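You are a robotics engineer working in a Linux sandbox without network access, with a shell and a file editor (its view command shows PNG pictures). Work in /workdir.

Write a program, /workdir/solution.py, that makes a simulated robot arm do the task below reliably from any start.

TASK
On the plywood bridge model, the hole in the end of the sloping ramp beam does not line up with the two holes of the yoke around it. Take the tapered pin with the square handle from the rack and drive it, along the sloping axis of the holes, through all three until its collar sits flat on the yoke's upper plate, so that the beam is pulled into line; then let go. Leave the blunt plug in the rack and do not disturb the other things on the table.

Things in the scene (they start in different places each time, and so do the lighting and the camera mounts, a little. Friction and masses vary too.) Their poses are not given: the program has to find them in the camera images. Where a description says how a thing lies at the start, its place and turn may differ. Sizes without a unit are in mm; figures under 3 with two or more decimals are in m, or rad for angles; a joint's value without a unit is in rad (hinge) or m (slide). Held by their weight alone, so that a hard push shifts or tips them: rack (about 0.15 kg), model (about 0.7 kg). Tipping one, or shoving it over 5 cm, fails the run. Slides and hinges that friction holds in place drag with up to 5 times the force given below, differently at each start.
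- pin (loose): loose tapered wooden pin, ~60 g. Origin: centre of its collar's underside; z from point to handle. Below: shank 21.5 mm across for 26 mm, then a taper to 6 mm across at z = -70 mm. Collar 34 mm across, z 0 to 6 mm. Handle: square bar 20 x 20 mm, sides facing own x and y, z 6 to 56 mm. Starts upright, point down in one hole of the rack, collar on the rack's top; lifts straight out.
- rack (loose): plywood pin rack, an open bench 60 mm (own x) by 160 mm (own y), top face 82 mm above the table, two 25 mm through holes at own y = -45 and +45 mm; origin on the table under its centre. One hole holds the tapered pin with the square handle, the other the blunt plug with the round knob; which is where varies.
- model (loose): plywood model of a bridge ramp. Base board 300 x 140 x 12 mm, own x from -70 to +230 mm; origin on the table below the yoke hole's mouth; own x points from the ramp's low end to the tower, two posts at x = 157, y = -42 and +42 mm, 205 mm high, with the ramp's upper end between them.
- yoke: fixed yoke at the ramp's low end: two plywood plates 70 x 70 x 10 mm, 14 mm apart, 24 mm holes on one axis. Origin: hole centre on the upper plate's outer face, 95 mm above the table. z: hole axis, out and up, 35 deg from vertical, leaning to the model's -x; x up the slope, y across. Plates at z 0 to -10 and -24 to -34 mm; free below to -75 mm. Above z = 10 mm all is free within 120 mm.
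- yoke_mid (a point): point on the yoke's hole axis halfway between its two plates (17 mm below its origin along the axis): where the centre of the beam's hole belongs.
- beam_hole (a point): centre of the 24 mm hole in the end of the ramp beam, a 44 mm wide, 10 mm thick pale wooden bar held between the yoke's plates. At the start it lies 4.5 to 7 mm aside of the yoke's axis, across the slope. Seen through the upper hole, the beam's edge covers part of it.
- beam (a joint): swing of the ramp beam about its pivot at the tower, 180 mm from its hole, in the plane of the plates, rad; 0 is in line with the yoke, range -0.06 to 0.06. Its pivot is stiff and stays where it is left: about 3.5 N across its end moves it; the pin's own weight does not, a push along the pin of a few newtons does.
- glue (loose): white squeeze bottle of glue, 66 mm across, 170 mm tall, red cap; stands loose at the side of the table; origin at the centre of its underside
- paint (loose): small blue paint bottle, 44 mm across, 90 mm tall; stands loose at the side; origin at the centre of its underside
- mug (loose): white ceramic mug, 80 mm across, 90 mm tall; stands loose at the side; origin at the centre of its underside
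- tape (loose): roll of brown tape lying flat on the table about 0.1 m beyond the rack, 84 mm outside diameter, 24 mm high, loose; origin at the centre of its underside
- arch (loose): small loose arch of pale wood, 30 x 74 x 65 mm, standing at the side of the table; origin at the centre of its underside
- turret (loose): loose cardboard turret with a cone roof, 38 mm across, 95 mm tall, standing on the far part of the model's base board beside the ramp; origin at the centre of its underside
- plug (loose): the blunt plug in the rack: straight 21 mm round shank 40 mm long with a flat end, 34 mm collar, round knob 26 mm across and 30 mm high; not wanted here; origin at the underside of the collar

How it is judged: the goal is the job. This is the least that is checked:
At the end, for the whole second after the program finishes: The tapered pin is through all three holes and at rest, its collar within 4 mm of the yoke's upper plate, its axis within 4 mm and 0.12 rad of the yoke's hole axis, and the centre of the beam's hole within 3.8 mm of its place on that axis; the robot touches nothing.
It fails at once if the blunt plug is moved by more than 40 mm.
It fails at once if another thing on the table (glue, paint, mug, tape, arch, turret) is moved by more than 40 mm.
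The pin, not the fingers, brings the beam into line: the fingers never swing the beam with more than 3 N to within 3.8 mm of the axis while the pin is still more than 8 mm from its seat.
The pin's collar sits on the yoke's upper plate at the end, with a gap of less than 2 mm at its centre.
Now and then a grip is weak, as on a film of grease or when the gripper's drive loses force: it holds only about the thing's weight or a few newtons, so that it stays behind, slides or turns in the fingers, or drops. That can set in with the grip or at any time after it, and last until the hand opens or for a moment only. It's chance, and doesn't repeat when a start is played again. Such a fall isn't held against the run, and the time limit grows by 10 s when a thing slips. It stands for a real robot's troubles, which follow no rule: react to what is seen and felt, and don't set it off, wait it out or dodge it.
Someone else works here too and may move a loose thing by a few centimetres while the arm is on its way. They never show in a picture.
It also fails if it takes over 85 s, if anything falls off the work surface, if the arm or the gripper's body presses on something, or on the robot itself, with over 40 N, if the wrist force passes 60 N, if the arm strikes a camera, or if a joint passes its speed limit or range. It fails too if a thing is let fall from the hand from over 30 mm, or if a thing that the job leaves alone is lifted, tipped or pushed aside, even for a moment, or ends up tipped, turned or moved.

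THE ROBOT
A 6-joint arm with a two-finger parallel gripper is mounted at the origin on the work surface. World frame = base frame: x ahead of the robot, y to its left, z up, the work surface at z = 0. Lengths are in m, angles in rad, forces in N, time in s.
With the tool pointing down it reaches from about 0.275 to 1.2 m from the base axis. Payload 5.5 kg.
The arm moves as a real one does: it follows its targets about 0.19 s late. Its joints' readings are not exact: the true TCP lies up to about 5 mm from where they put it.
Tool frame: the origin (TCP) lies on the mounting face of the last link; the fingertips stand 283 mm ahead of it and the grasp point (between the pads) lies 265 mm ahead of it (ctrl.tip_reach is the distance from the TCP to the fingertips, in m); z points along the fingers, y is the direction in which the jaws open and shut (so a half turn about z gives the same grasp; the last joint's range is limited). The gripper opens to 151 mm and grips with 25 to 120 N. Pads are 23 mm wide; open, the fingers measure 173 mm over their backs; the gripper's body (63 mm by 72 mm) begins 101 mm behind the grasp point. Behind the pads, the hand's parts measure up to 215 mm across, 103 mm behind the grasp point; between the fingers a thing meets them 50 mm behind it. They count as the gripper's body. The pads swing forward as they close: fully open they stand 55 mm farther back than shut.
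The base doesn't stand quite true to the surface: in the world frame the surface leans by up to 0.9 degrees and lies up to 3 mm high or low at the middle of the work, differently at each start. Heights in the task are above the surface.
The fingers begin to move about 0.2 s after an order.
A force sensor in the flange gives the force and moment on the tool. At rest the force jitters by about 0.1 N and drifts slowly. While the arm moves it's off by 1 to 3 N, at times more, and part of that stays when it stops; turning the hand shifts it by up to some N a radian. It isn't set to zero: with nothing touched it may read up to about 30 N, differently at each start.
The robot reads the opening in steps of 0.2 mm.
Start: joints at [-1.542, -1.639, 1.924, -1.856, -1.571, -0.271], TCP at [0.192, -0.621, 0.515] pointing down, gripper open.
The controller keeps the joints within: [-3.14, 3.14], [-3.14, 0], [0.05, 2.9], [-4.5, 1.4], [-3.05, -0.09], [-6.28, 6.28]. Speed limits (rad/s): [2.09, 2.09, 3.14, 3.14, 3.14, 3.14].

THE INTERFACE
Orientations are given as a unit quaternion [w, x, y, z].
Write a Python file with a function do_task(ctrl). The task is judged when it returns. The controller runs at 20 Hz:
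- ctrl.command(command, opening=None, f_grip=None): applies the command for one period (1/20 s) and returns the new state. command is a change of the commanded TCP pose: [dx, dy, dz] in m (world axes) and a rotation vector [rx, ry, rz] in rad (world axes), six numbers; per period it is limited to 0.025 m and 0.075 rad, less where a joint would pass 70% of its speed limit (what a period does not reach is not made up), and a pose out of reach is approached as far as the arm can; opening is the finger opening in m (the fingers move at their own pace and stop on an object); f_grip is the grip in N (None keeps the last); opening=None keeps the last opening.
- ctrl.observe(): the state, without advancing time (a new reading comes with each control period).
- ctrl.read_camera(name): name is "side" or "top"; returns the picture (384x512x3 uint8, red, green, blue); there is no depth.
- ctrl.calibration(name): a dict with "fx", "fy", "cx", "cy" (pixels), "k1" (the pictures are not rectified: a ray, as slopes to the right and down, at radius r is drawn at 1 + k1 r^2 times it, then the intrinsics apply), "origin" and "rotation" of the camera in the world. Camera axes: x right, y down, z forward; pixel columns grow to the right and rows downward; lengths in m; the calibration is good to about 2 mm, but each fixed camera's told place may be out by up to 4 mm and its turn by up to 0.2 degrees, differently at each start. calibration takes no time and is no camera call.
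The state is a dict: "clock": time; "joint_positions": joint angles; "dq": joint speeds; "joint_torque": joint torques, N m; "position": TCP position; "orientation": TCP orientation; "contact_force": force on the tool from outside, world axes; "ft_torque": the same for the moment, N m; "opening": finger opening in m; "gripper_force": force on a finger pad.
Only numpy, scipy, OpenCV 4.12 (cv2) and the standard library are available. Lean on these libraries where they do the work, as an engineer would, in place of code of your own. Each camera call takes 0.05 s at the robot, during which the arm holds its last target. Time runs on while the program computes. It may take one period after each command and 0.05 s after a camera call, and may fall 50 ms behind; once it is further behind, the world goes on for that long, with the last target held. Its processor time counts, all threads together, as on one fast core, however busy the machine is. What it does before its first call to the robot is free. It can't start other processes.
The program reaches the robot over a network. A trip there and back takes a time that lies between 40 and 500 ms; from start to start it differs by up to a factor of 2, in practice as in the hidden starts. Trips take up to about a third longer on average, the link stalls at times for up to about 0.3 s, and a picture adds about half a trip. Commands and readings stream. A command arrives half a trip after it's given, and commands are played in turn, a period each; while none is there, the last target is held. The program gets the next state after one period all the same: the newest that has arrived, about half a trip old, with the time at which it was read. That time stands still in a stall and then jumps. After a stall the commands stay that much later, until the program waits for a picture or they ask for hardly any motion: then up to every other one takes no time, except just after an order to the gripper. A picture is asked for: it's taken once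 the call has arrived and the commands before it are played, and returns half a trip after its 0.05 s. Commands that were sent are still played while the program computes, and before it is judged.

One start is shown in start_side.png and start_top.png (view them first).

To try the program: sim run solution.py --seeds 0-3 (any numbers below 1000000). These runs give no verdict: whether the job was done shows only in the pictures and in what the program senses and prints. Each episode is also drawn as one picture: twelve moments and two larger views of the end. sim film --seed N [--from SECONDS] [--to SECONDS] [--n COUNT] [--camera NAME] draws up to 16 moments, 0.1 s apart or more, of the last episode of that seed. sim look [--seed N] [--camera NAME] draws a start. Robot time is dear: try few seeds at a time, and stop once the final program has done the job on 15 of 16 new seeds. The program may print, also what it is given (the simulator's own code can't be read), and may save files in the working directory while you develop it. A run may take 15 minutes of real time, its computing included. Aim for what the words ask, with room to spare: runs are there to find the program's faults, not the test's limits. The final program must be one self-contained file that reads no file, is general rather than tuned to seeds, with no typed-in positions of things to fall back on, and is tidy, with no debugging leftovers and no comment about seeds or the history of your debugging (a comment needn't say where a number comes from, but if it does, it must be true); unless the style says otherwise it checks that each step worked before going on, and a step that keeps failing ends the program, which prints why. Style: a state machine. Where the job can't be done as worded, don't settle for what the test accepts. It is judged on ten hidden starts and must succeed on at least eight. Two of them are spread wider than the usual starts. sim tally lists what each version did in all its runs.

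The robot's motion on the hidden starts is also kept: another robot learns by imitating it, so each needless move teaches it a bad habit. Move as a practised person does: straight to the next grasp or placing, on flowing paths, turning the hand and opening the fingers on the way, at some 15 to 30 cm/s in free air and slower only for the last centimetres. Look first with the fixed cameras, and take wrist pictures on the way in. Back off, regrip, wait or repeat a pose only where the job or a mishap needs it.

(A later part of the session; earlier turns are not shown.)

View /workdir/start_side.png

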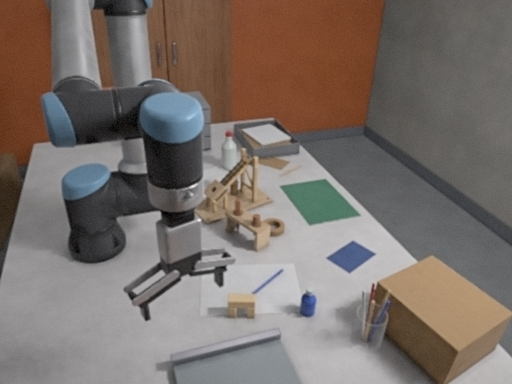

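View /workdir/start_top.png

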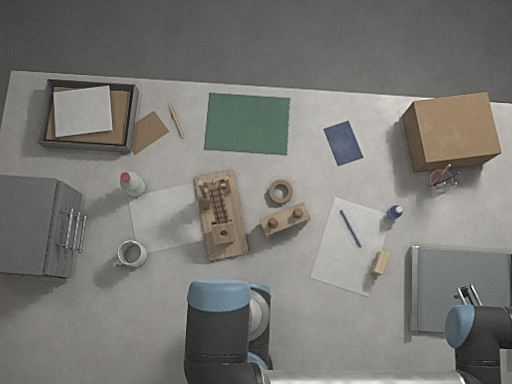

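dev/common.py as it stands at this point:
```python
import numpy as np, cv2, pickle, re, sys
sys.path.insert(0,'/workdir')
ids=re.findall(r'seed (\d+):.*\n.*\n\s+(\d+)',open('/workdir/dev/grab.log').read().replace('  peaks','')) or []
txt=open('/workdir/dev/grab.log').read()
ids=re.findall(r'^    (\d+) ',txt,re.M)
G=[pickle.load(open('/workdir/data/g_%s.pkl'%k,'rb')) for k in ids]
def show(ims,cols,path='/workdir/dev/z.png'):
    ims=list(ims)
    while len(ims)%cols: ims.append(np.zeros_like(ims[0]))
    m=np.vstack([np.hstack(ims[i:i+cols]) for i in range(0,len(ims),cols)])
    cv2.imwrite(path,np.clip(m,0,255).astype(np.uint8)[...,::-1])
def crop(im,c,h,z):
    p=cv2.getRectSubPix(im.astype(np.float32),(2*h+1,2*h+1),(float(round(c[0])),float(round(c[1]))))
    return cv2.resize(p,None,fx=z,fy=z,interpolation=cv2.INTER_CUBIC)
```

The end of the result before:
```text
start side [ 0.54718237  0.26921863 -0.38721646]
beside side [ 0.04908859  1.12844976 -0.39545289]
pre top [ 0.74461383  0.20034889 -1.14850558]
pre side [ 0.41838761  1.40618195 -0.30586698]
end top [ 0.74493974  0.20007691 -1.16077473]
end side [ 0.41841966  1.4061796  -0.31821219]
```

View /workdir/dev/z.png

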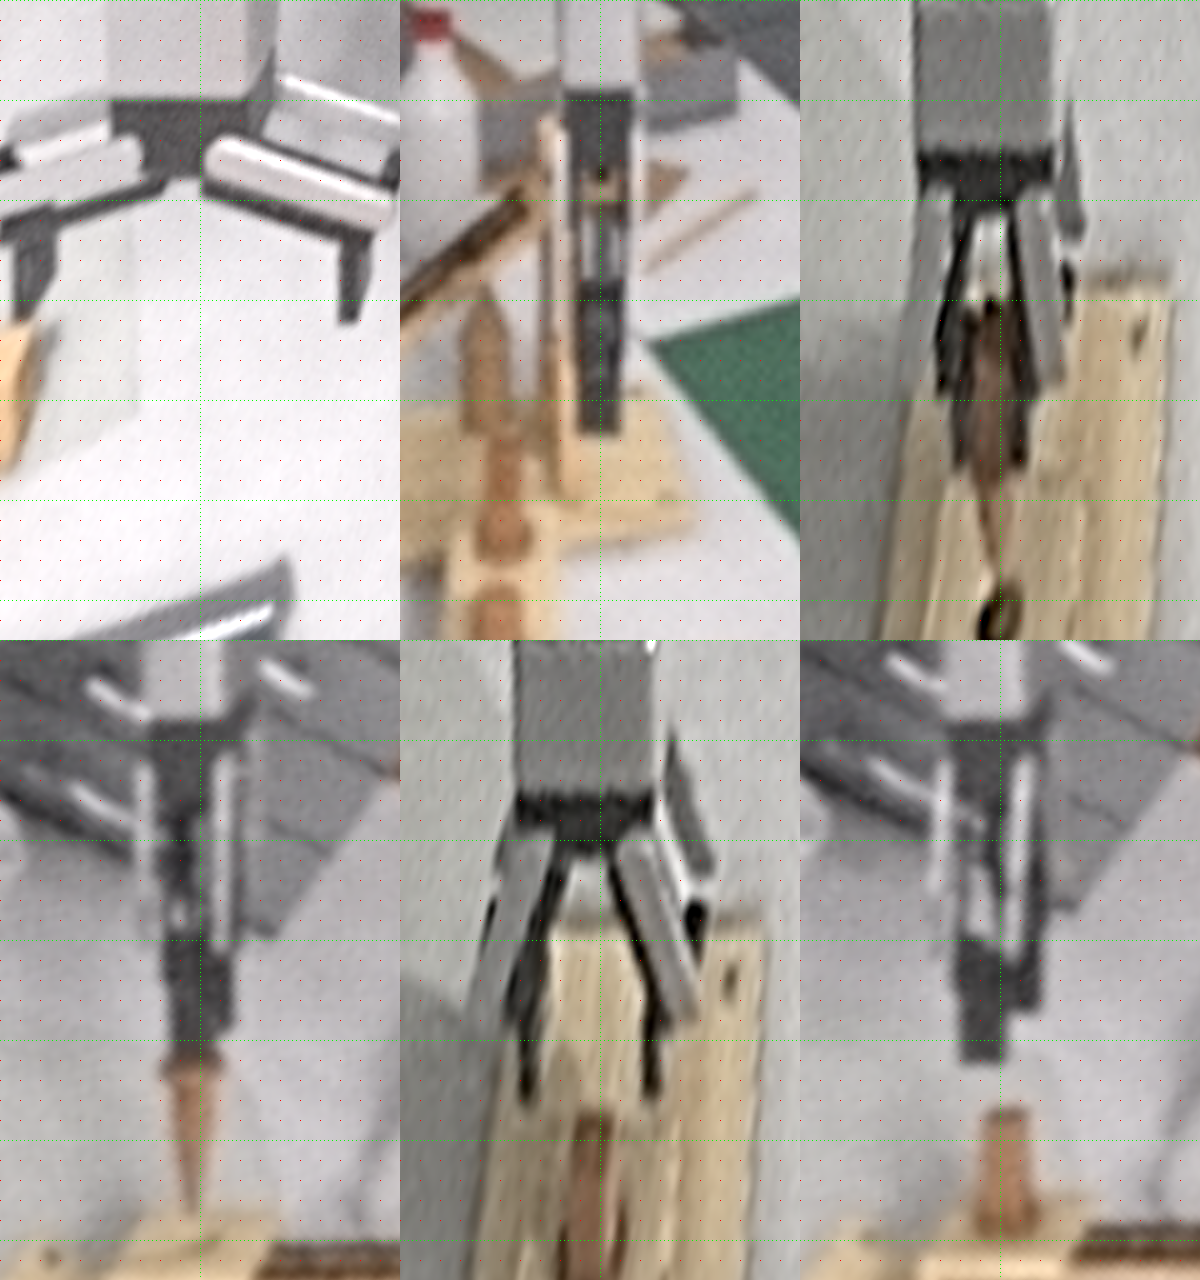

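```bash
cd /workdir; cat > solution.py <<'E'
"""Drive the tapered pin from the rack through the yoke and beam of the bridge model.

Seeing: every thing is a set of convex solids. Its pose is found by drawing it into the camera
pictures and moving it until drawing and picture agree. The fingertips are found the same way,
which ties the arm to the cameras.

Doing: a state machine (class Job). The handle is gripped with the hand leaning outward by the
slope of the holes, so that the hand stands upright for the insertion and the wrist stays well
away from the base axis.
"""
import cv2
import numpy as np
from scipy.spatial.transform import Rotation

cv2.setNumThreads(1)

MM = 1e-3
PERIOD = 0.05
UP = np.array([0.0, 0.0, 1.0])

SLOPE = np.radians(35)       # hole axis from vertical
PIN_LENGTH = 0.070           # collar to point
RACK_TOP = 0.082
RACK_HOLE = 0.045            # either side of the rack's centre
BEAM_LENGTH = 0.180          # pivot to hole
GRASP_REACH = 0.265          # flange to the point between the pads
GRIP_HEIGHT = 0.032          # where the handle is held, above the collar's underside
GRIP_FORCE = 80.0
JAW_GAP = 0.050              # opening to pass over the handle
HOVER = 0.080                # last look before a grasp, back along the fingers
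STANDOFF = 0.030             # last look before the insertion: point above the plate
FREE_SPEED = 0.27
CARRY_SPEED = 0.20
TURN_SPEED = 0.7


# ---------------------------------------------------------------------------------- geometry

def pose(shift=(0, 0, 0), turn=(0, 0, 0)):
    """4x4 transform from a translation and a rotation vector."""
    T = np.eye(4)
    T[:3, :3] = cv2.Rodrigues(np.array(turn, float))[0]
    T[:3, 3] = shift
    return T


def apply(T, points):
    return np.asarray(points) @ T[:3, :3].T + T[:3, 3]


def nudge(T, shift=(0, 0, 0), turn=(0, 0, 0), about=(0, 0, 0)):
    """T turned (world axes) about its own point `about`, then shifted."""
    pivot = apply(T, about)
    return pose(pivot + shift, turn) @ pose(-pivot) @ T


def turn_between(A, B):
    return Rotation.from_matrix(B[:3, :3] @ A[:3, :3].T).as_rotvec()


def distance(A, B):
    return np.linalg.norm(A[:3, 3] - B[:3, 3])


def grid(*axes):
    return np.stack(np.meshgrid(*axes, indexing="ij"), -1).reshape(-1, len(axes))


def hand_pose(state):
    """Pose of the point between the pads, as the joints report it."""
    turn = Rotation.from_quat(state["orientation"], scalar_first=True).as_rotvec()
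    return pose(state["position"], turn) @ pose((0, 0, GRASP_REACH))


def grip_pose(lean):
    """The hand in the pin's frame: jaws along the pin's y, leaning `lean` toward its x."""
    return pose((0, 0, GRIP_HEIGHT), (0, lean, 0)) @ pose(turn=(np.pi, 0, 0))


YOKE = pose((0, 0, 0.095), (0, -SLOPE, 0))    # in the model's frame
inv = np.linalg.inv


# ------------------------------------------------------------------------------------ shapes

class Shape:
    """Convex solids, sized in mm. They are drawn by layer, and from far to near within one."""

    TRIM = 0.4    # the rasteriser draws each outline about this much too wide

    def __init__(self):
        self.points = np.zeros((0, 3))
        self.faces, self.normals, self.centres, self.middles = [], [], [], []
        self.materials, self.layers = [], []

    def solid(self, lower, upper, material, layer, frame=np.eye(4)):
        points = apply(frame, np.vstack([lower, upper]) * MM)
        n, middle = len(lower), points.mean(0)
        faces = [np.arange(n)]
        if not np.array_equal(lower, upper):
            faces += [np.arange(n) + n]
            faces += [np.array([k, (k + 1) % n, (k + 1) % n + n, k + n]) for k in range(n)]
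        for face in faces:
            a, b, c = points[face[:3]]
            normal, centre = np.cross(b - a, c - b), points[face].mean(0)
            normal /= np.linalg.norm(normal)
            self.faces.append(face + len(self.points))
            self.normals.append(-normal if normal @ (centre - middle) < -1e-9 else normal)
            self.centres.append(centre)
            self.middles.append(middle)
            self.materials.append(material)
            self.layers.append(layer)
        self.points = np.vstack([self.points, points])
        return self

    def box(self, x, y, z, material, layer, frame=np.eye(4)):
        trims = [min(self.TRIM, (b - a) / 8) for a, b in (x, y, z)]
        x, y, z = [(a + t, b - t) for (a, b), t in zip((x, y, z), trims)]
        return self.solid(rectangle(x, y, z[0]), rectangle(x, y, z[1]), material, layer, frame)

    def cone(self, diameters, z, material, layer, frame=np.eye(4)):
        angle = np.arange(12) * np.pi / 6
        ring = np.c_[np.cos(angle), np.sin(angle), 0 * angle]
        # 0.512 gives the 12-sided ring the area of the circle
        lower, upper = [ring * (0.512 * d - self.TRIM) + h * UP for d, h in zip(diameters, z)]
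        return self.solid(lower, upper, material, layer, frame)


def rectangle(x, y, z):
    return np.array([(x[0], y[0], z), (x[1], y[0], z), (x[1], y[1], z), (x[0], y[1], z)], float)


def make_model():
    shape = Shape().box((-70, 230), (-70, 70), (0, 12), "board", 0)
    for y, layer in ((42, 3), (-42, 9)):
        shape.box((150, 164), (y - 7, y + 7), (12, 205), "bar", layer)
    for y in (-27, 27):
        for x, top in ((-10, 53), (36, 85)):
            shape.box((x - 5, x + 5), (y - 5, y + 5), (12, top), "bar", 1)
    shape.box((-35, 35), (-35, 35), (-34, -24), "plate", 2, YOKE)
    shape.box((-35, 35), (-35, 35), (-10, 0), "plate", 7, YOKE)
    return shape.cone((24, 24), (0, 0), "hole", 8, YOKE)


def make_beam():
    """The ramp with the dark track on it; origin at the pivot, axes as the yoke's."""
    shape = Shape().box((-200, 8), (-22, 22), (-22, -12), "bar", 4)
    for x in -127 + 20.4 * np.arange(6):
        shape.box((x - 2, x + 2), (-20, 20), (-11.5, -11.5), "track", 5)
    for y in (-12, 12):
        shape.box((-150, -20), (y - 2, y + 2), (-8, -8), "track", 6)
    return shape


def make_rack():
    shape = Shape().box((-30, 30), (-80, 80), (72, 82), "rack", 2)
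    for y in ((-80, -70), (70, 80)):
        shape.box((-30, 30), y, (0, 72), "rack", 1)
    return shape


def make_finger(side):
    """A fingertip; origin on its pad, at the tip."""
    root, tip = [rectangle((-11.1, 11.1), (0.4 * side, thick * side), z)
                 for thick, z in ((10.0, -48), (5.0, -0.4))]
    return Shape().solid(root, tip, "finger", 3)


MODEL, BEAM, RACK = make_model(), make_beam(), make_rack()
FINGERS = {side: make_finger(side) for side in (-1, 1)}
PLUG = Shape().cone((34, 34), (0, 6), "peg", 3).cone((26, 26), (6, 36), "peg", 3)
HEAD = Shape().cone((34, 34), (0, 6), "peg", 3).box((-10, 10), (-10, 10), (6, 56), "peg", 3)
SHANK = Shape().cone((21.5, 21.5), (-26, 0), "peg", 3).cone((6, 21.5), (-70, -26), "peg", 3)


# A scene is a list of things; a thing is a list of (shape, pose).

def model_thing(model, swing):
    return [(MODEL, model), (BEAM, model @ YOKE @ pose((BEAM_LENGTH, 0, 0), (0, 0, swing)))]


def rack_slot(rack, side):
    return rack @ pose((0, side * RACK_HOLE, RACK_TOP))


def rack_thing(rack, side, twist):
    """The rack with the plug and, unless twist is None, the pin in the hole on `side`."""
    pin = [] if twist is None else [(HEAD, rack_slot(rack, side) @ pose(turn=twist * UP))]
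    return [(RACK, rack), (PLUG, rack_slot(rack, -side))] + pin


def pin_thing(pin):
    return [(HEAD, pin), (SHANK, pin)]


def fingertip_depth(opening):
    """How far the fingertips stand ahead of the grasp point: they swing on 80 mm links."""
    return 0.018 - 0.080 + np.sqrt(0.080 ** 2 - (opening / 2) ** 2)


def finger_thing(hand, opening):
    return [(shape, hand @ pose((0, side * opening / 2, fingertip_depth(opening))))
            for side, shape in FINGERS.items()]


def outline(thing):
    return np.vstack([apply(T, shape.points) for shape, T in thing])


# ---------------------------------------------------------------------------------- pictures

LIGHT, WARM, RED = 0, 1, 2    # channels: brightness, red less blue, red and blue less green
CHANNELS = np.float32([[0.299, 0.587, 0.114], [1, 0, -1], [1, -2, 1]])
MISFIT = np.float32([5.0, 2.0, 1.5])    # usual difference of drawing and picture, by channel
OPTICS = {"top": (0.70, 0.5, 1.8), "side": (0.77, 0.2, 2.0)}    # blur, sharpening, colour blur
FINE = 4                      # drawn samples per pixel and axis
ARM_LINKS = [(0.1807, 0, np.pi / 2), (0, -0.6127, 0), (0, -0.57155, 0),
             (0.17415, 0, np.pi / 2), (0.11985, 0, -np.pi / 2), (0.11655, 0, 0)]    # d, a, alpha


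def smooth(image, sigma):
    return cv2.GaussianBlur(image, (0, 0), sigma).reshape(image.shape)


def detail(image, channel):
    """Takes most of the slow variation, such as shadows, out of one channel."""
    return image - (0.85 * smooth(image, 1.5) if channel == LIGHT else 0.5 * smooth(image, 3.0))


def details(image):
    return np.dstack([detail(image[..., :1], LIGHT), detail(image[..., 1:], WARM)])


class View:
    """One picture with its camera. `clear` is 1 where the arm is not in the way."""

    def __init__(self, name, picture, calibration):
        self.name = name
        self.image = picture.astype(np.float32) @ CHANNELS.T
        self.clear = np.ones(picture.shape[:2], np.float32)
        self.focal = np.array([calibration["fx"], calibration["fy"]])
        self.centre = np.array([calibration["cx"], calibration["cy"]])
        self.k1 = calibration["k1"]
        self.origin = np.array(calibration["origin"])
        self.axes = Rotation.from_quat(calibration["rotation"], scalar_first=True).as_matrix()
        self.skew = np.zeros(2)    # pixels by which it disagrees with the top camera

    def project(self, points):
        local = (np.asarray(points) - self.origin) @ self.axes
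        ray = local[..., :2] / local[..., 2:]
        ray = ray * (1 + self.k1 * (ray * ray).sum(-1, keepdims=True))
        return ray * self.focal + self.centre + self.skew

    def optics(self, image, channel):
        blur, sharpening, colour_blur = OPTICS[self.name]
        if channel != LIGHT:
            return cv2.GaussianBlur(image, (11, 11), colour_blur)
        image = cv2.GaussianBlur(image, (5, 5), blur)
        return image + sharpening * (image - cv2.GaussianBlur(image, (7, 7), 1.2))

    def hide(self, points):
        hull = cv2.convexHull(self.project(points).round().astype(np.int32))
        cv2.fillConvexPoly(self.clear, hull, 0)
        cv2.polylines(self.clear, [hull], True, 0, 3)

    def hide_arm(self, joints, hand, opening):
        """Masks out the whole robot but for its fingertips."""
        T, frames = pose(turn=np.pi * UP), []
        for angle, (d, a, alpha) in zip(joints, ARM_LINKS):
            T = T @ pose(d * UP, angle * UP) @ pose((a, 0, 0), (alpha, 0, 0))
            frames.append(T)
        shoulder, elbow, wrist1, wrist2, wrist3, flange = [F[:3, 3] for F in frames]
        across = frames[1][:3, 2]
        chain = [(shoulder * 0, 0.1), (shoulder, 0.1), (shoulder + 0.176 * across, 0.085),
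                 (elbow + 0.176 * across, 0.085), (elbow + 0.04 * across, 0.065),
                 (wrist1 + 0.04 * across, 0.064), (wrist2, 0.062), (wrist3, 0.06),
                 (flange, 0.055), (apply(hand, (0, 0, -0.14)), 0)]
        disc = np.array([(np.cos(a), np.sin(a), 0) for a in np.arange(12) * np.pi / 6])
        for (a, radius), (b, _) in zip(chain, chain[1:]):
            ring = radius * disc @ self.axes.T
            self.hide(np.vstack([a + ring, b + ring]))
        knuckle = fingertip_depth(opening) - 0.045
        for side in (-1, 1):
            reach = side * (opening / 2 + np.array([0, 0.034]))
            self.hide(apply(hand, np.vstack([rectangle((-0.024, 0.024), (0, side * 0.045), -0.125),
                                             rectangle((-0.022, 0.022), reach, knuckle)])))


class Window:
    """The part of a view around some points, and drawings of a scene to compare it with.

    The colours of the faces are not known beforehand: they are solved for from the picture.
    The background is continued inward from around the scene's outline.
    """

    def __init__(self, view, scene, focus, margin=7):
        self.view = view
        pixels, size = view.project(focus), np.array(view.clear.shape[::-1])
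        self.corner = np.clip(np.floor(pixels.min(0)).astype(int) - margin, 0, size - 12)
        far = np.clip(np.ceil(pixels.max(0)).astype(int) + margin + 1, self.corner + 12, size)
        self.area = np.s_[self.corner[1]:far[1], self.corner[0]:far[0]]
        self.image, self.clear = view.image[self.area], view.clear[self.area]
        self.weight = np.dstack([self.clear] * 3)

        seen, first = [], 0
        for thing in scene:
            remoteness = np.linalg.norm((thing[0][1][:3, 3] - view.origin)[:2])
            on_table = thing[0][0] in (MODEL, RACK)
            for shape, T in thing:
                normals = np.array(shape.normals) @ T[:3, :3].T
                facing = ((view.origin - apply(T, shape.centres)) * normals).sum(1) > 0
                depth = np.linalg.norm(view.origin - apply(T, shape.middles), axis=1)
                corners = view.project(apply(T, shape.points))
                for i in np.flatnonzero(facing):
                    face = shape.faces[i]
                    if (corners[face].max(0) > self.corner - 3).all() and \
                            (corners[face].min(0) < far + 3).all():
                        order = (-remoteness if on_table else 0, shape.layers[i], -depth[i])
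                        seen.append((order, face + first, normals[i], shape.materials[i]))
                first += len(shape.points)
        seen.sort(key=lambda entry: entry[0])
        self.faces = [entry[1] for entry in seen]
        normals = np.array([entry[2] for entry in seen]).reshape(-1, 3)
        materials = np.array([entry[3] for entry in seen])
        # Faces of one material are expected to be alike, the more so if they face the same way.
        alike = (materials[:, None] == materials) * (100 + np.exp(1.5 * (normals @ normals.T - 1)))
        self.colour_prior = inv(alike + 0.1 * np.eye(len(seen)))

    def draw(self, scene, skew=0):
        """Finely sampled picture of face numbers; 0 is the background."""
        pixels = self.view.project(np.vstack([outline(thing) for thing in scene])) + skew
        pixels = np.round(((pixels - self.corner + 0.5) * FINE - 0.5) * 16).astype(np.int32)
        labels = np.zeros(np.multiply(self.clear.shape, FINE), np.uint8)
        for number, face in enumerate(self.faces, 1):
            cv2.fillConvexPoly(labels, pixels[face], number, cv2.LINE_8, 4)
        return labels

    def learn_colours(self, labels):
        (h, w), n = self.clear.shape, len(self.faces) + 1
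        pixel = (np.arange(h * FINE) // FINE * w)[:, None] + np.arange(w * FINE) // FINE
        cover = np.bincount((pixel * n + labels).ravel(), minlength=h * w * n) / FINE ** 2
        cover = cover.astype(np.float32).reshape(h, w, n)
        outside = (cover[..., 0] > 0.99).astype(np.float32)
        self.background = np.empty_like(self.image)
        self.paint = np.zeros((256, 4), np.float32)
        self.paint[0, 3] = 1
        for channel, guard, stiffness in ((LIGHT, 3, 0.1), (WARM, 7, 0.5), (RED, 7, 1.0)):
            if channel != RED:    # the two colour channels share their blur
                share = self.view.optics(cover, channel).reshape(h, w, n)
                rows = np.flatnonzero(share[..., 0] < 0.99)
                basis = detail(share, channel).reshape(-1, n)[rows, 1:]
            picture = self.image[..., channel]
            known = cv2.erode(outside, np.ones((guard, guard))) * self.clear
            pair = np.dstack([known * picture, known])
            pair = smooth(pair, 1.3) + 1e-2 * smooth(pair, 4) + 1e-4 * smooth(pair, 12)
            self.background[..., channel] = background = pair[..., 0] / (pair[..., 1] + 1e-12)
            rest = detail(picture - share[..., 0] * background, channel).ravel()[rows]
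            weighted = basis.T * self.weight[..., channel].ravel()[rows]
            self.paint[1:n, channel] = np.linalg.solve(
                weighted @ basis + stiffness * self.colour_prior, weighted @ rest)

    def render(self, labels):
        """The drawing as the camera would show it."""
        flat = cv2.resize(cv2.LUT(cv2.merge([labels] * 4), self.paint[None]),
                          self.clear.shape[::-1], interpolation=cv2.INTER_AREA)
        light, colour = self.view.optics(flat, LIGHT), self.view.optics(flat, WARM)
        return np.dstack([light[..., 0] + light[..., 3] * self.background[..., 0],
                          colour[..., 1:3] + colour[..., 3:] * self.background[..., 1:]])


def fit(views, scene_of, focus, step=(), spread=(), rounds=6, find_skew=False):
    """Robust Gauss-Newton fit of the numbers x in scene_of(x) to the views, from x = 0.

    step is a change of each number that moves the drawing by about a third of a pixel, spread
    how far it is expected to be from 0. With find_skew the last two numbers are a shift of the
    side picture. Returns x and the remaining misfit.
    """
    step, spread = np.array(step, float), np.array(spread, float)
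    x = np.zeros(len(step))
    windows = [Window(view, scene_of(x), focus) for view in views]
    windows = [window for window in windows if window.clear.mean() > 0.1]

    def draw(window, x):
        return window.draw(scene_of(x), x[-2:] if find_skew and window.view.name == "side" else 0)

    for count in range(rounds + 1):
        normal, gradient, misfit = np.diag((step / spread) ** 2), -x * step / spread ** 2, 0.0
        scale = MISFIT * (2 if count < min(2, rounds) else 1)
        for window in windows:
            labels = draw(window, x)
            if count % 2 == 0:
                window.learn_colours(labels)
            error = details(window.image - window.render(labels)) / scale
            window.weight = window.clear[..., None] / (1 + error ** 2)
            misfit += float((window.clear[..., None] * np.log1p(error ** 2)).sum())
            if count == rounds:
                continue
            if count % 2 == 0:
                window.slopes = np.array([details(window.render(draw(window, x + d))
                                                  - window.render(draw(window, x - d))) / 2
                                          for d in np.diag(step)])
            slopes = (window.slopes / scale).reshape(len(x), -1)
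            weighted = 0.1 * slopes * window.weight.ravel()    # neighbouring pixels err together
            normal, gradient = normal + weighted @ slopes.T, gradient + weighted @ error.ravel()
        if count < rounds:
            x = x + step * np.clip(1.3 * np.linalg.solve(normal, gradient), -3, 3)
    return x, misfit


def search(views, thing, shifts, signal):
    """For each shift of the thing, how far signal(image) stands out within its outline."""
    points, score = outline(thing), np.zeros(len(shifts))
    middle = points.mean(0)
    for view in views:
        window = Window(view, [thing], points)
        inside = cv2.resize(np.float32(window.draw([thing]) > 0), window.clear.shape[::-1],
                            interpolation=cv2.INTER_AREA)
        template = smooth(inside, 0.8) - smooth(inside, 3)
        moves = view.project(middle + shifts) - view.project(middle)
        pad = int(np.abs(moves).max()) + 2
        size = np.array(template.shape[::-1]) + 2 * pad
        centre = tuple(window.corner - pad + (size - 1) / 2)
        picture, clear = [cv2.getRectSubPix(layer, tuple(size), centre)
                          for layer in (signal(view.image), view.clear)]
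        picture = clear * (picture - smooth(picture * clear, 4) / (smooth(clear, 4) + 1e-6))
        match = cv2.matchTemplate(picture, template, cv2.TM_CCORR)
        score += cv2.remap(match, np.float32(moves + pad)[:, None], None, cv2.INTER_CUBIC).ravel()
    return score


def best_match(views, thing_at, candidates, shifts, signal):
    """The candidate pose, shifted, at which a thing matches the views best."""
    scores = np.array([search(views, thing_at(T), shifts, signal) for T in candidates])
    which, shift = np.unravel_index(scores.argmax(), scores.shape)
    return nudge(candidates[which], shifts[shift])


def woodiness(image):
    return np.clip(image[..., WARM] - np.median(image[::8, ::8, WARM]), 0, 35)


def darkness(image):
    return -np.minimum(image[..., LIGHT], 130)


def redness(image):
    warm = woodiness(image)
    return warm + 2 * np.clip(image[..., RED] - np.median(image[::8, ::8, RED]), 0, warm)


def find_slab(view, size, height):
    """Pose of the wooden rectangle of this size within the arm's reach, and its score (0 to 1)."""
    cell = 0.005
    xs, ys = np.arange(0.15, 1.0, cell), np.arange(-0.6, 0.6, cell)
    pixels = view.project(grid(xs, ys, [height])).astype(np.float32).reshape(len(xs), len(ys), 2)
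    warm = cv2.remap(np.ascontiguousarray(view.image[..., WARM]), pixels, None, cv2.INTER_LINEAR)
    wood = np.clip((warm - np.median(warm) - 4) / 20, 0, 1)
    half = int(np.hypot(*size) / 2 / cell) + 5
    a, b = np.mgrid[-half:half + 1, -half:half + 1] * cell
    best = (-np.inf, None)
    for yaw in np.radians(np.arange(-88, 90, 4)):
        beyond = np.maximum(abs(a * np.cos(yaw) + b * np.sin(yaw)) - size[0] / 2,
                            abs(b * np.cos(yaw) - a * np.sin(yaw)) - size[1] / 2)
        inside, rim = beyond < 0, (beyond >= 0) & (beyond < 0.016)
        score = cv2.filter2D(wood, -1, np.float32(inside / inside.sum() - rim / rim.sum()))
        i, j = np.unravel_index(score.argmax(), score.shape)
        if score[i, j] > best[0]:
            best = (score[i, j], pose((xs[i], ys[j], 0), yaw * UP))
    return best[1], best[0]


# ------------------------------------------------------------------------------------- world

class World:
    """Where things are, in the frame in which the top camera sees them."""

    def __init__(self):
        self.model = self.rack = None
        self.swing = 0.0             # of the beam
        self.side = 1                # the rack's hole that belongs to the pin
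        self.twist = 0.0             # of the handle while the pin is in the rack, else None
        self.skew = np.zeros(2)      # of the side camera
        self.offset = np.zeros(3)    # where the hand is seen, less where the joints put it

    @property
    def yoke(self):
        return self.model @ YOKE

    def scene(self):
        return [model_thing(self.model, self.swing), rack_thing(self.rack, self.side, self.twist)]

    def survey(self, views):
        """Finds the model and the rack from scratch; says whether both are there."""
        top, side = views
        board, board_score = find_slab(top, (0.300, 0.140), 0.012)
        self.rack, rack_score = find_slab(top, (0.066, 0.160), 0.075)
        if min(board_score, rack_score) < 0.45:
            return False
        self.model = board @ pose((-0.080, 0, 0))
        focus = outline(model_thing(self.model, 0))

        x, _ = fit([top], lambda x: [model_thing(nudge(self.model, (*x[:2], 0), x[2] * UP), 0)],
                   focus, [MM, MM, 0.008], [0.02, 0.02, 0.1], rounds=4)
        self.model = nudge(self.model, (*x[:2], 0), x[2] * UP)
        self.swing = min((-0.032, 0.032), key=lambda swing: fit(
            [top], lambda x: [model_thing(self.model, swing)], focus, rounds=0)[1])

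        across = grid(*[np.arange(-14, 15, 1) * MM] * 2) @ side.axes[:, :2].T
        seen = best_match([side], lambda T: model_thing(T, 0), [self.model], across, woodiness)
        side.skew = side.skew + side.project(seen[:3, 3]) - side.project(self.model[:3, 3])

        def model_at(x):
            return nudge(self.model, (*x[:2], 0), x[2:5], YOKE[:3, 3])

        x, _ = fit(views, lambda x: [model_thing(model_at(x), self.swing + x[5])], focus,
                   [MM, MM, 0.008, 0.008, 0.008, 0.012, 0.3, 0.3],
                   [0.01, 0.01, 0.002, 0.002, 0.1, 0.02, 3, 3], find_skew=True)
        self.model, self.swing = model_at(x), self.swing + x[5]
        self.skew = side.skew = side.skew + x[6:]
        self.refine_rack(views, [])
        return True

    def follow(self, views, T, thing_at, others):
        """Pose of a thing that someone may have moved on the table; T itself if nobody has."""
        turned = [nudge(T, turn=yaw * UP) for yaw in np.arange(-3, 4) * 0.1]
        span = np.arange(-70, 71, 2) * MM
        found = best_match(views, thing_at, turned, grid(span, span, [0]), woodiness)
        if distance(found, T) < 0.005 and np.linalg.norm(turn_between(found, T)) < 0.05:
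            return T
        focus = outline(thing_at(T) + thing_at(found))
        results = []
        for start in (T, found):
            x, misfit = fit(views, lambda x: [thing_at(nudge(start, (*x[:2], 0), x[2] * UP))] + others,
                            focus, [MM, 1.5 * MM, 0.012], [0.02, 0.02, 0.2], rounds=8)
            results.append((misfit, nudge(start, (*x[:2], 0), x[2] * UP)))
        best = min(results, key=lambda result: result[0])[1]
        moved = distance(best, T) > 0.004 or np.linalg.norm(turn_between(best, T)) > 0.04
        return best if moved else T

    def track_rack(self, views, hand):
        self.rack = self.follow(views, self.rack, lambda T: rack_thing(T, self.side, self.twist),
                                [self.scene()[0]] + hand)
        self.refine_rack(views, hand)

    def refine_rack(self, views, hand):
        def scene_of(x):
            rack = nudge(self.rack, x[:3], x[3] * UP, RACK_TOP * UP)
            return [rack_thing(rack, self.side, self.twist), self.scene()[0]] + hand

        x, _ = fit(views, scene_of, outline(self.scene()[1]), [MM, MM, MM, 0.015],
                   [0.01, 0.01, 0.003, 0.1])
        self.rack = nudge(self.rack, x[:3], x[3] * UP, RACK_TOP * UP)

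    def track_model(self, views, hand):
        others = [self.scene()[1]] + hand
        self.model = self.follow(views, self.model, lambda T: model_thing(T, self.swing), others)
        near = apply(self.yoke, grid([-0.04, 0.09], [-0.05, 0.05], [-0.05, 0]))
        x, _ = fit(views, lambda x: [model_thing(nudge(self.model, x), self.swing)] + others, near,
                   [MM] * 3, [MM] * 3, rounds=4)
        self.model = nudge(self.model, x)

    def identify_pin(self, views, hand):
        """Decides which peg is the pin and how its handle is turned; returns the certainty."""
        twists = np.radians(np.arange(0, 90, 15))
        focus = outline([(HEAD, rack_slot(self.rack, side)) for side in (-1, 1)])
        rest = [self.scene()[0]] + hand
        misfit = {side: np.array([
            fit(views, lambda x: [rack_thing(self.rack, side, twist)] + rest, focus, rounds=0)[1]
            for twist in twists]) for side in (-1, 1)}
        self.side = min(misfit, key=lambda side: misfit[side].min())
        self.twist = np.angle(-misfit[self.side] @ np.exp(4j * twists)) / 4
        return misfit[-self.side].min() - misfit[self.side].min()

    def find_fingers(self, views, hand, opening):
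        """Corrects the offset between the joints and the cameras; returns the hand as seen."""
        span = np.arange(-12, 12.1, 1.5) * MM
        seen = best_match(views, lambda T: finger_thing(T, opening), [hand],
                          grid(span, span, span), darkness)
        x, _ = fit(views, lambda x: [finger_thing(nudge(seen, x), opening)] + self.scene(),
                   outline(finger_thing(seen, opening)), [MM] * 3, [0.004] * 3)
        seen = nudge(seen, x)
        self.offset = self.offset + seen[:3, 3] - hand[:3, 3]
        return seen

    def find_held_pin(self, views, hand, opening, pin):
        """The pin, which may have slid or turned between the pads; corrects the offset too.

        Returns the poses of the hand and the pin as seen.
        """
        jaw, held_at = hand[:3, 1], GRIP_HEIGHT * UP
        turned = [nudge(pin, turn=angle * jaw, about=held_at) for angle in np.arange(-6, 7) * 0.12]
        span = np.arange(-36, 37, 2) * MM
        found = best_match(views, lambda T: [(SHANK, T)], turned,
                           grid(span, [0], span) @ hand[:3, :3].T, redness)
        focus = outline(pin_thing(pin) + pin_thing(found))
        results = []
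        for start in (pin, found):
            def poses(x):
                slide = x[:3] + hand[:3, :3] @ (x[3], 0, x[4])
                return nudge(hand, x[:3]), nudge(start, slide, x[5] * jaw, held_at)

            def scene_of(x):
                return [finger_thing(poses(x)[0], opening) + pin_thing(poses(x)[1])] + self.scene()

            x, misfit = fit(views, scene_of, focus, [MM] * 5 + [0.02], [1.5 * MM] * 3 + [0.003] * 2 + [0.03])
            results.append((misfit, x[:3], *poses(x)))
        _, shift, hand, pin = min(results, key=lambda result: result[0])
        self.offset = self.offset + shift
        return hand, pin

    def pin_gap(self, views, hand, twist):
        """Height of the collar above the yoke's upper plate."""
        def pin_at(gap):
            return self.yoke @ pose(gap * UP, twist * UP)

        def scene_of(gap):
            return self.scene() + [[(HEAD, pin_at(gap))]] + hand

        gaps = np.arange(0, 61, 2) * MM
        gap = gaps[search(views, [(HEAD, pin_at(0))], np.outer(gaps, self.yoke[:3, 2]), redness).argmax()]
        x, _ = fit(views, lambda x: scene_of(gap + x[0]), outline([(HEAD, pin_at(gap))]), [MM], [0.01])
        return gap + x[0]


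# --------------------------------------------------------------------------------------- arm

class Arm:
    """Moves the point between the pads; all poses are in the world's (the cameras') frame."""

    def __init__(self, ctrl, world):
        self.ctrl, self.world = ctrl, world
        self.state = ctrl.observe()
        self.command = hand_pose(self.state)
        self.lag = 0.6    # from a command to the reading that shows its effect

    @property
    def target(self):
        return nudge(self.command, self.world.offset)

    @property
    def hand(self):
        return nudge(hand_pose(self.state), self.world.offset)

    @property
    def opening(self):
        return self.state["opening"]

    def step(self, target, **gripper):
        command = nudge(target, -self.world.offset)
        old, new = [T @ pose(-GRASP_REACH * UP) for T in (self.command, command)]
        self.state = self.ctrl.command(np.r_[new[:3, 3] - old[:3, 3], turn_between(old, new)],
                                       **gripper)
        self.command = command

    def hold(self, seconds, until=lambda: False, **gripper):
        for _ in range(round(seconds / PERIOD)):
            self.step(self.target, **gripper)
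            if until():
                return True
        return False

    def move(self, legs, trouble=lambda: False, blend=0.45, **gripper):
        """One flowing motion through legs of (pose, speed); False if trouble() cut it short."""
        start = last = self.target
        times, knots = [0.0], [np.r_[start[:3, 3], 0, 0, 0]]
        for T, speed in legs:
            times.append(times[-1] + max(distance(last, T) / speed, 1e-3,
                                         np.linalg.norm(turn_between(last, T)) / TURN_SPEED))
            knots.append(np.r_[T[:3, 3], turn_between(start, T)])
            last = T
        kernel = np.hanning(round(blend / PERIOD) + 2)[1:-1]
        lead = (len(kernel) - 2) * PERIOD
        ticks = np.arange(-lead, times[-1] + lead + 2 * PERIOD, PERIOD)
        path = np.array([np.convolve(np.interp(ticks, times, column), kernel / kernel.sum(), "valid")
                         for column in np.transpose(knots)]).T
        for point in path:
            self.step(nudge(start, point[:3] - start[:3, 3], point[3:]), **gripper)
            if trouble():
                return False
        return True

    def look(self, *names, settle=0.2):
        """Pictures with the arm at rest."""
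        self.hold(settle)
        views = []
        for name in names:
            before = self.ctrl.observe()["clock"]
            views.append(View(name, self.ctrl.read_camera(name), self.ctrl.calibration(name)))
            self.state = self.ctrl.observe()
        for view in views:
            if view.name == "side":
                view.skew = self.world.skew
            view.hide_arm(self.state["joint_positions"], self.hand, self.opening)
        if len(names) > 1:    # a picture takes a trip and a half; the arm itself is 0.19 s late
            self.lag = 0.25 + np.clip((self.state["clock"] - before - PERIOD) / 1.5, 0.05, 0.6)
        if distance(self.hand, self.target) > 0.002:    # the controller cut a command short
            self.command = hand_pose(self.state)
        return views

    def fingers(self):
        return [finger_thing(self.hand, self.opening)]

    def force_gauge(self):
        """A function that gives the change of the force on the tool from now on."""
        zero = self.state["contact_force"].copy()
        return lambda: self.state["contact_force"] - zero


# --------------------------------------------------------------------------------------- job

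class GiveUp(Exception):
    pass


class Job:
    """The state machine: each state is a method that returns the next one."""

    TRIES = 5

    def __init__(self, ctrl):
        self.world = World()
        self.arm = Arm(ctrl, self.world)
        self.pin = None      # its pose, when last seen
        self.grip = None     # the hand's pose in the pin's frame
        self.reason = ""     # the latest thing that went wrong

    def run(self):
        state, visits = self.survey, {}
        try:
            while state:
                name = state.__name__
                visits[name] = visits.get(name, 0) + 1
                if visits[name] > self.TRIES:
                    raise GiveUp(f"'{name}' keeps failing: {self.reason}")
                state = state()
        except GiveUp as why:
            print("Giving up:", why)

    def retry(self, state, reason):
        self.reason = reason
        print(f"{self.arm.state['clock']:.1f} s: {reason}")
        return state

    def holding(self):
        return 0.012 < self.arm.opening < 0.031

    def survey(self):
        views = self.arm.look("top", "side", settle=0)
        if not self.world.survey(views):
            return self.retry(self.survey, "the model and the rack are not both in sight")
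        self.world.identify_pin(views, [])
        return self.approach

    def plan_rack_grasp(self):
        """Takes the pair of the handle's faces that lets the hand lean away from the base."""
        world = self.world
        slot = rack_slot(world.rack, world.side)
        tower = apply(world.model, [(0.157, y, 0.205) for y in (-0.042, 0.042)])
        outward = slot[:2, 3] / np.linalg.norm(slot[:2, 3])
        self.grip = grip_pose(SLOPE)

        def merit(pin):
            knuckles = apply(pin @ self.grip, (0, 0, -0.1))
            room = np.linalg.norm(tower - knuckles, axis=1).min()
            kept = self.pin is not None and pin[:3, 0] @ self.pin[:3, 0] > 0.9
            return pin[:2, 0] @ outward + 0.3 * kept - 15 * max(0, 0.11 - room)

        self.pin = max((slot @ pose(turn=(world.twist + k * np.pi / 2) * UP) for k in range(4)),
                       key=merit)
        return self.pin @ self.grip @ pose(-HOVER * UP)

    def approach(self):
        """Hovers over the pin and looks again, at the rack and at the fingers."""
        arm, world = self.arm, self.world
        hover = self.plan_rack_grasp()
        above = nudge(hover, 0.09 * UP)
        legs = [(above, FREE_SPEED)] if distance(arm.target, hover) > 0.15 else []
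        arm.move(legs + [(hover, CARRY_SPEED)], blend=0.6, opening=JAW_GAP)
        views = arm.look("top", "side")
        world.track_rack(views, arm.fingers())
        world.find_fingers(views, arm.hand, arm.opening)
        if world.identify_pin(views, arm.fingers()) < 40:
            return self.retry(self.approach, "cannot tell the pin from the plug")
        world.track_model(views, arm.fingers())
        return self.grasp

    def grasp(self):
        arm = self.arm
        hover = self.plan_rack_grasp()
        goal, force = self.pin @ self.grip, arm.force_gauge()
        legs = [(hover, CARRY_SPEED)] if distance(arm.target, hover) > 0.015 else []
        legs += [(goal @ pose(-0.04 * UP), 0.15), (goal, 0.07)]
        if not arm.move(legs, lambda: np.linalg.norm(force()) > 10, blend=0.3):
            return self.retry(self.approach, "the fingers met something on the way down")
        arm.hold(2.0, lambda: arm.state["gripper_force"] > GRIP_FORCE / 2 or arm.opening < 0.005,
                 opening=0.0, f_grip=GRIP_FORCE)
        if not self.holding():
            arm.hold(0.5, opening=JAW_GAP)
            return self.retry(self.approach, "the fingers did not close on the handle")
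        return self.carry

    def pin_at_depth(self, depth, aside=0.0):
        """The hand's pose with the pin's point `depth` below the yoke's upper face."""
        return self.world.yoke @ pose((0, aside, PIN_LENGTH - depth)) @ self.grip

    def carry(self):
        arm, world = self.arm, self.world
        force = arm.force_gauge()
        world.twist = None
        legs = [(nudge(arm.target, 0.02 * UP), 0.10), (nudge(arm.target, 0.13 * UP), CARRY_SPEED),
                (self.pin_at_depth(-0.075), CARRY_SPEED), (self.pin_at_depth(-STANDOFF), 0.15)]
        if not arm.move(legs, lambda: not self.holding() or np.linalg.norm(force()) > 20):
            raise GiveUp("lost")
        return self.aim

    def aim(self):
        """Looks at the pin in the hand and at the yoke together."""
        arm, world = self.arm, self.world
        views = arm.look("side")
        if not self.holding():
            raise GiveUp("lost")
        pin = arm.hand @ inv(self.grip)
        world.track_model(views, [arm.fingers()[0] + pin_thing(pin)])
        hand, self.pin = world.find_held_pin(views, arm.hand, arm.opening, pin)
        self.grip = inv(self.pin) @ hand
        return self.insert

    def insert(self):
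        """Along the axis: gently through the holes, on over the taper, creeping to the seat."""
        arm, world = self.arm, self.world
        axis = world.yoke[:3, 2]
        aside = -0.4 * BEAM_LENGTH * world.swing    # between the yoke's hole and the beam's
        force = arm.force_gauge()
        arm.move([(self.pin_at_depth(-0.015, aside), 0.08), (self.pin_at_depth(-0.003, aside), 0.05)],
                 blend=0.3)
        depth, speed, drag = -0.003, 0.0, 0.0
        while depth < PIN_LENGTH + 0.012:
            reached = PIN_LENGTH - (inv(world.yoke) @ arm.hand @ inv(self.grip))[2, 3]
            push = force() @ axis
            if reached < PIN_LENGTH - 0.005:
                drag = push
            if reached < 0.018 and push > 10 or push > 35:
                raise GiveUp("blocked")
            if push > max(drag, 0) + 8:
                break
            # Each speed keeps the run-on during the lag, against a hard stop, to a safe force.
            creep = 0.002 / arm.lag
            if depth < 0.015:
                wanted = 0.007 / arm.lag
            else:
                wanted = np.clip((PIN_LENGTH - 0.002 - depth) * 3, creep, 0.035)
            speed = min(wanted, speed + 0.005)
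            depth += speed * PERIOD
            arm.step(self.pin_at_depth(depth, aside * np.interp(depth, (0.015, 0.045), (1, 0))))
        return self.release

    def release(self):
        arm = self.arm
        if not arm.hold(2.0, lambda: arm.opening > 0.032, opening=JAW_GAP):
            return self.retry(self.release, "the fingers do not open")
        arm.move([(arm.target @ pose(-HOVER * UP), CARRY_SPEED)])
        return self.verify

    def verify(self):
        arm, world = self.arm, self.world
        views = arm.look("side", settle=0)
        world.track_model(views, arm.fingers())
        gap = world.pin_gap(views, arm.fingers(), 0)
        print(f"The pin is seated (gap seen: {gap / MM:.1f} mm).")
        return None


def do_task(ctrl):
    Job(ctrl).run()
E
cat > dev/wrap.py <<'E'
import sys,os; sys.path.insert(0,'/workdir')
import numpy as np, pickle, copy
import solution as S
np.set_printoptions(suppress=True,precision=1,linewidth=170)
class Proxy:
    def __init__(s,c):
        s.c=c; s.k='%d'%(abs(c.calibration('top')['origin'][0])*1e7); s.f=open('/workdir/data/r_%s.pkl'%s.k,'wb'); s.tag=''; s.tip_reach=c.tip_reach; print('id',s.k)
    def w(s,*a): pickle.dump(a,s.f); s.f.flush()
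    def observe(s): r=s.c.observe(); s.w('obs',r); return r
    def calibration(s,n): r=s.c.calibration(n); s.w('cal',n,r); return r
    def read_camera(s,n): r=s.c.read_camera(n); s.w('pic',n,r,s.tag); return r
    def command(s,d,**k): r=s.c.command(d,**k); s.w('cmd',d,k,r,s.tag,s.job.arm.command); return r
def instrument(J,p):
    p.job=J
    def mk(n,f):
        def g():
            p.tag=n; W=J.world; p.w('state',n,copy.deepcopy(W.__dict__),J.pin,J.grip); t=J.arm.state['clock']
            r=f()
            if W.model is not None:
                ex=''
                if n in('survey','approach','aim','verify'): ex='yoke %s sw %.3f rack %s side %d tw %s off %s lag %.2f'%(W.yoke[:3,3]*1e3,W.swing,W.rack[:3,3]*1e3,W.side,None if W.twist is None else round(np.degrees(W.twist)),W.offset*1e3,J.arm.lag)
                if n=='aim': ex+=' grip %s %.1f'%(J.grip[:3,3]*1e3,np.degrees(np.arccos(-J.grip[2,2])))
                if n in('grasp','carry','insert'): ex='open %.1f gf %.0f'%(J.arm.opening*1e3,J.arm.state['gripper_force'])
                print('%5.1f %s'%(t,n),ex)
            return r
        g.__name__=n; return g
    for n in STATES:
        if hasattr(J,n): setattr(J,n,mk(n,getattr(J,n)))
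STATES='survey approach grasp carry aim insert release verify find_pin put_back pick_up regrip reach_down back_out'.split()
def do_task(ctrl):
    p=Proxy(ctrl); J=S.Job(p); instrument(J,p); J.run()
E
cat > dev/t0.py <<'E'
from common import *; import solution as S,time
np.set_printoptions(suppress=True,precision=1,linewidth=170)
for i,g in enumerate(G):
    V=[S.View(n,g[n][0],g[n+'_cal']) for n in('top','side')]
    for v in V: v.hide_arm(g['s']['joint_positions'],S.hand_pose(g['s']),g['s']['opening'])
    W=S.World(); t=time.process_time(); ok=W.survey(V); t1=time.process_time(); c=W.identify_pin(V,[])
    print(i,ok,W.yoke[:3,3]*1e3,np.degrees(S.turn_between(np.eye(4),W.model)),'%.3f'%W.swing,W.skew,W.rack[:3,3]*1e3,W.side,round(np.degrees(W.twist)),round(c),'%.2f %.2f'%(t1-t,time.process_time()-t1))
E
cd dev; OMP_NUM_THREADS=1 OPENBLAS_NUM_THREADS=1 python3 t0.py
```

```text
0 True [450.7 189.7  95. ] [ -0.1   0.  -16.9] 0.019 [-1.2 -0.2] [422.5 -94.2  -0.3] -1 41 321 0.74 0.10
1 True [ 441.  -200.2   95. ] [ 0.   0.5 15.5] 0.040 [3.1 1.8] [558.   65.   -0.3] 1 -21 447 0.68 0.08
2 True [489.4 128.9  95. ] [ -0.   -0.1 -14. ] 0.027 [-1.4 -0.7] [ 526.  -107.5   -0.2] 1 -3 512 0.57 0.09
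3 True [ 433.1 -167.3   95. ] [-0.  -0.2  3.1] 0.023 [-0.2  1.5] [559.7  71.3  -0.3] -1 -1 475 0.60 0.09
4 True [532.9 189.8  95. ] [ -0.3   0.1 -14.5] 0.017 [-0.4 -0.7] [ 605.6 -108.3    3. ] 1 -8 620 0.58 0.08
5 True [428.1 -88.7  95. ] [ 0.   0.1 -7.8] 0.036 [0.3 0. ] [403.  243.9  -0.8] -1 -3 39 0.55 0.06
6 True [491.2  81.3  95. ] [-0.1 -0.1 -4.6] 0.028 [ 0.5 -1.3] [ 466.6 -114.6    3.6] 1 -42 289 0.59 0.10
7 True [ 440.2 -138.4   95. ] [-0.  -0.1 -9.4] 0.032 [-1.4 -0.1] [518.9 126.6   2.6] -1 -7 445 0.67 0.10
8 True [429.5 178.1  95. ] [-0.2  0.1  9.9] 0.026 [-0.2  1.4] [ 524.  -190.6    2. ] -1 -20 625 0.59 0.08
9 True [ 523.3 -127.1   95. ] [-0.1  0.3  9.4] 0.025 [-2.9  0.3] [554.3  62.3  -0.6] 1 -27 472 0.61 0.08
10 True [464.3 157.4  95. ] [ -0.1   0.2 -12.3] 0.023 [-0.8 -1.8] [ 463.3 -164.4    0.8] 1 2 664 0.56 0.08
11 True [380.8 169.6  95. ] [ -0.2  -0.1 -15.9] -0.007 [ 1.2 -0.3] [ 539.3 -130.1    1.2] 1 7 501 0.59 0.08
```

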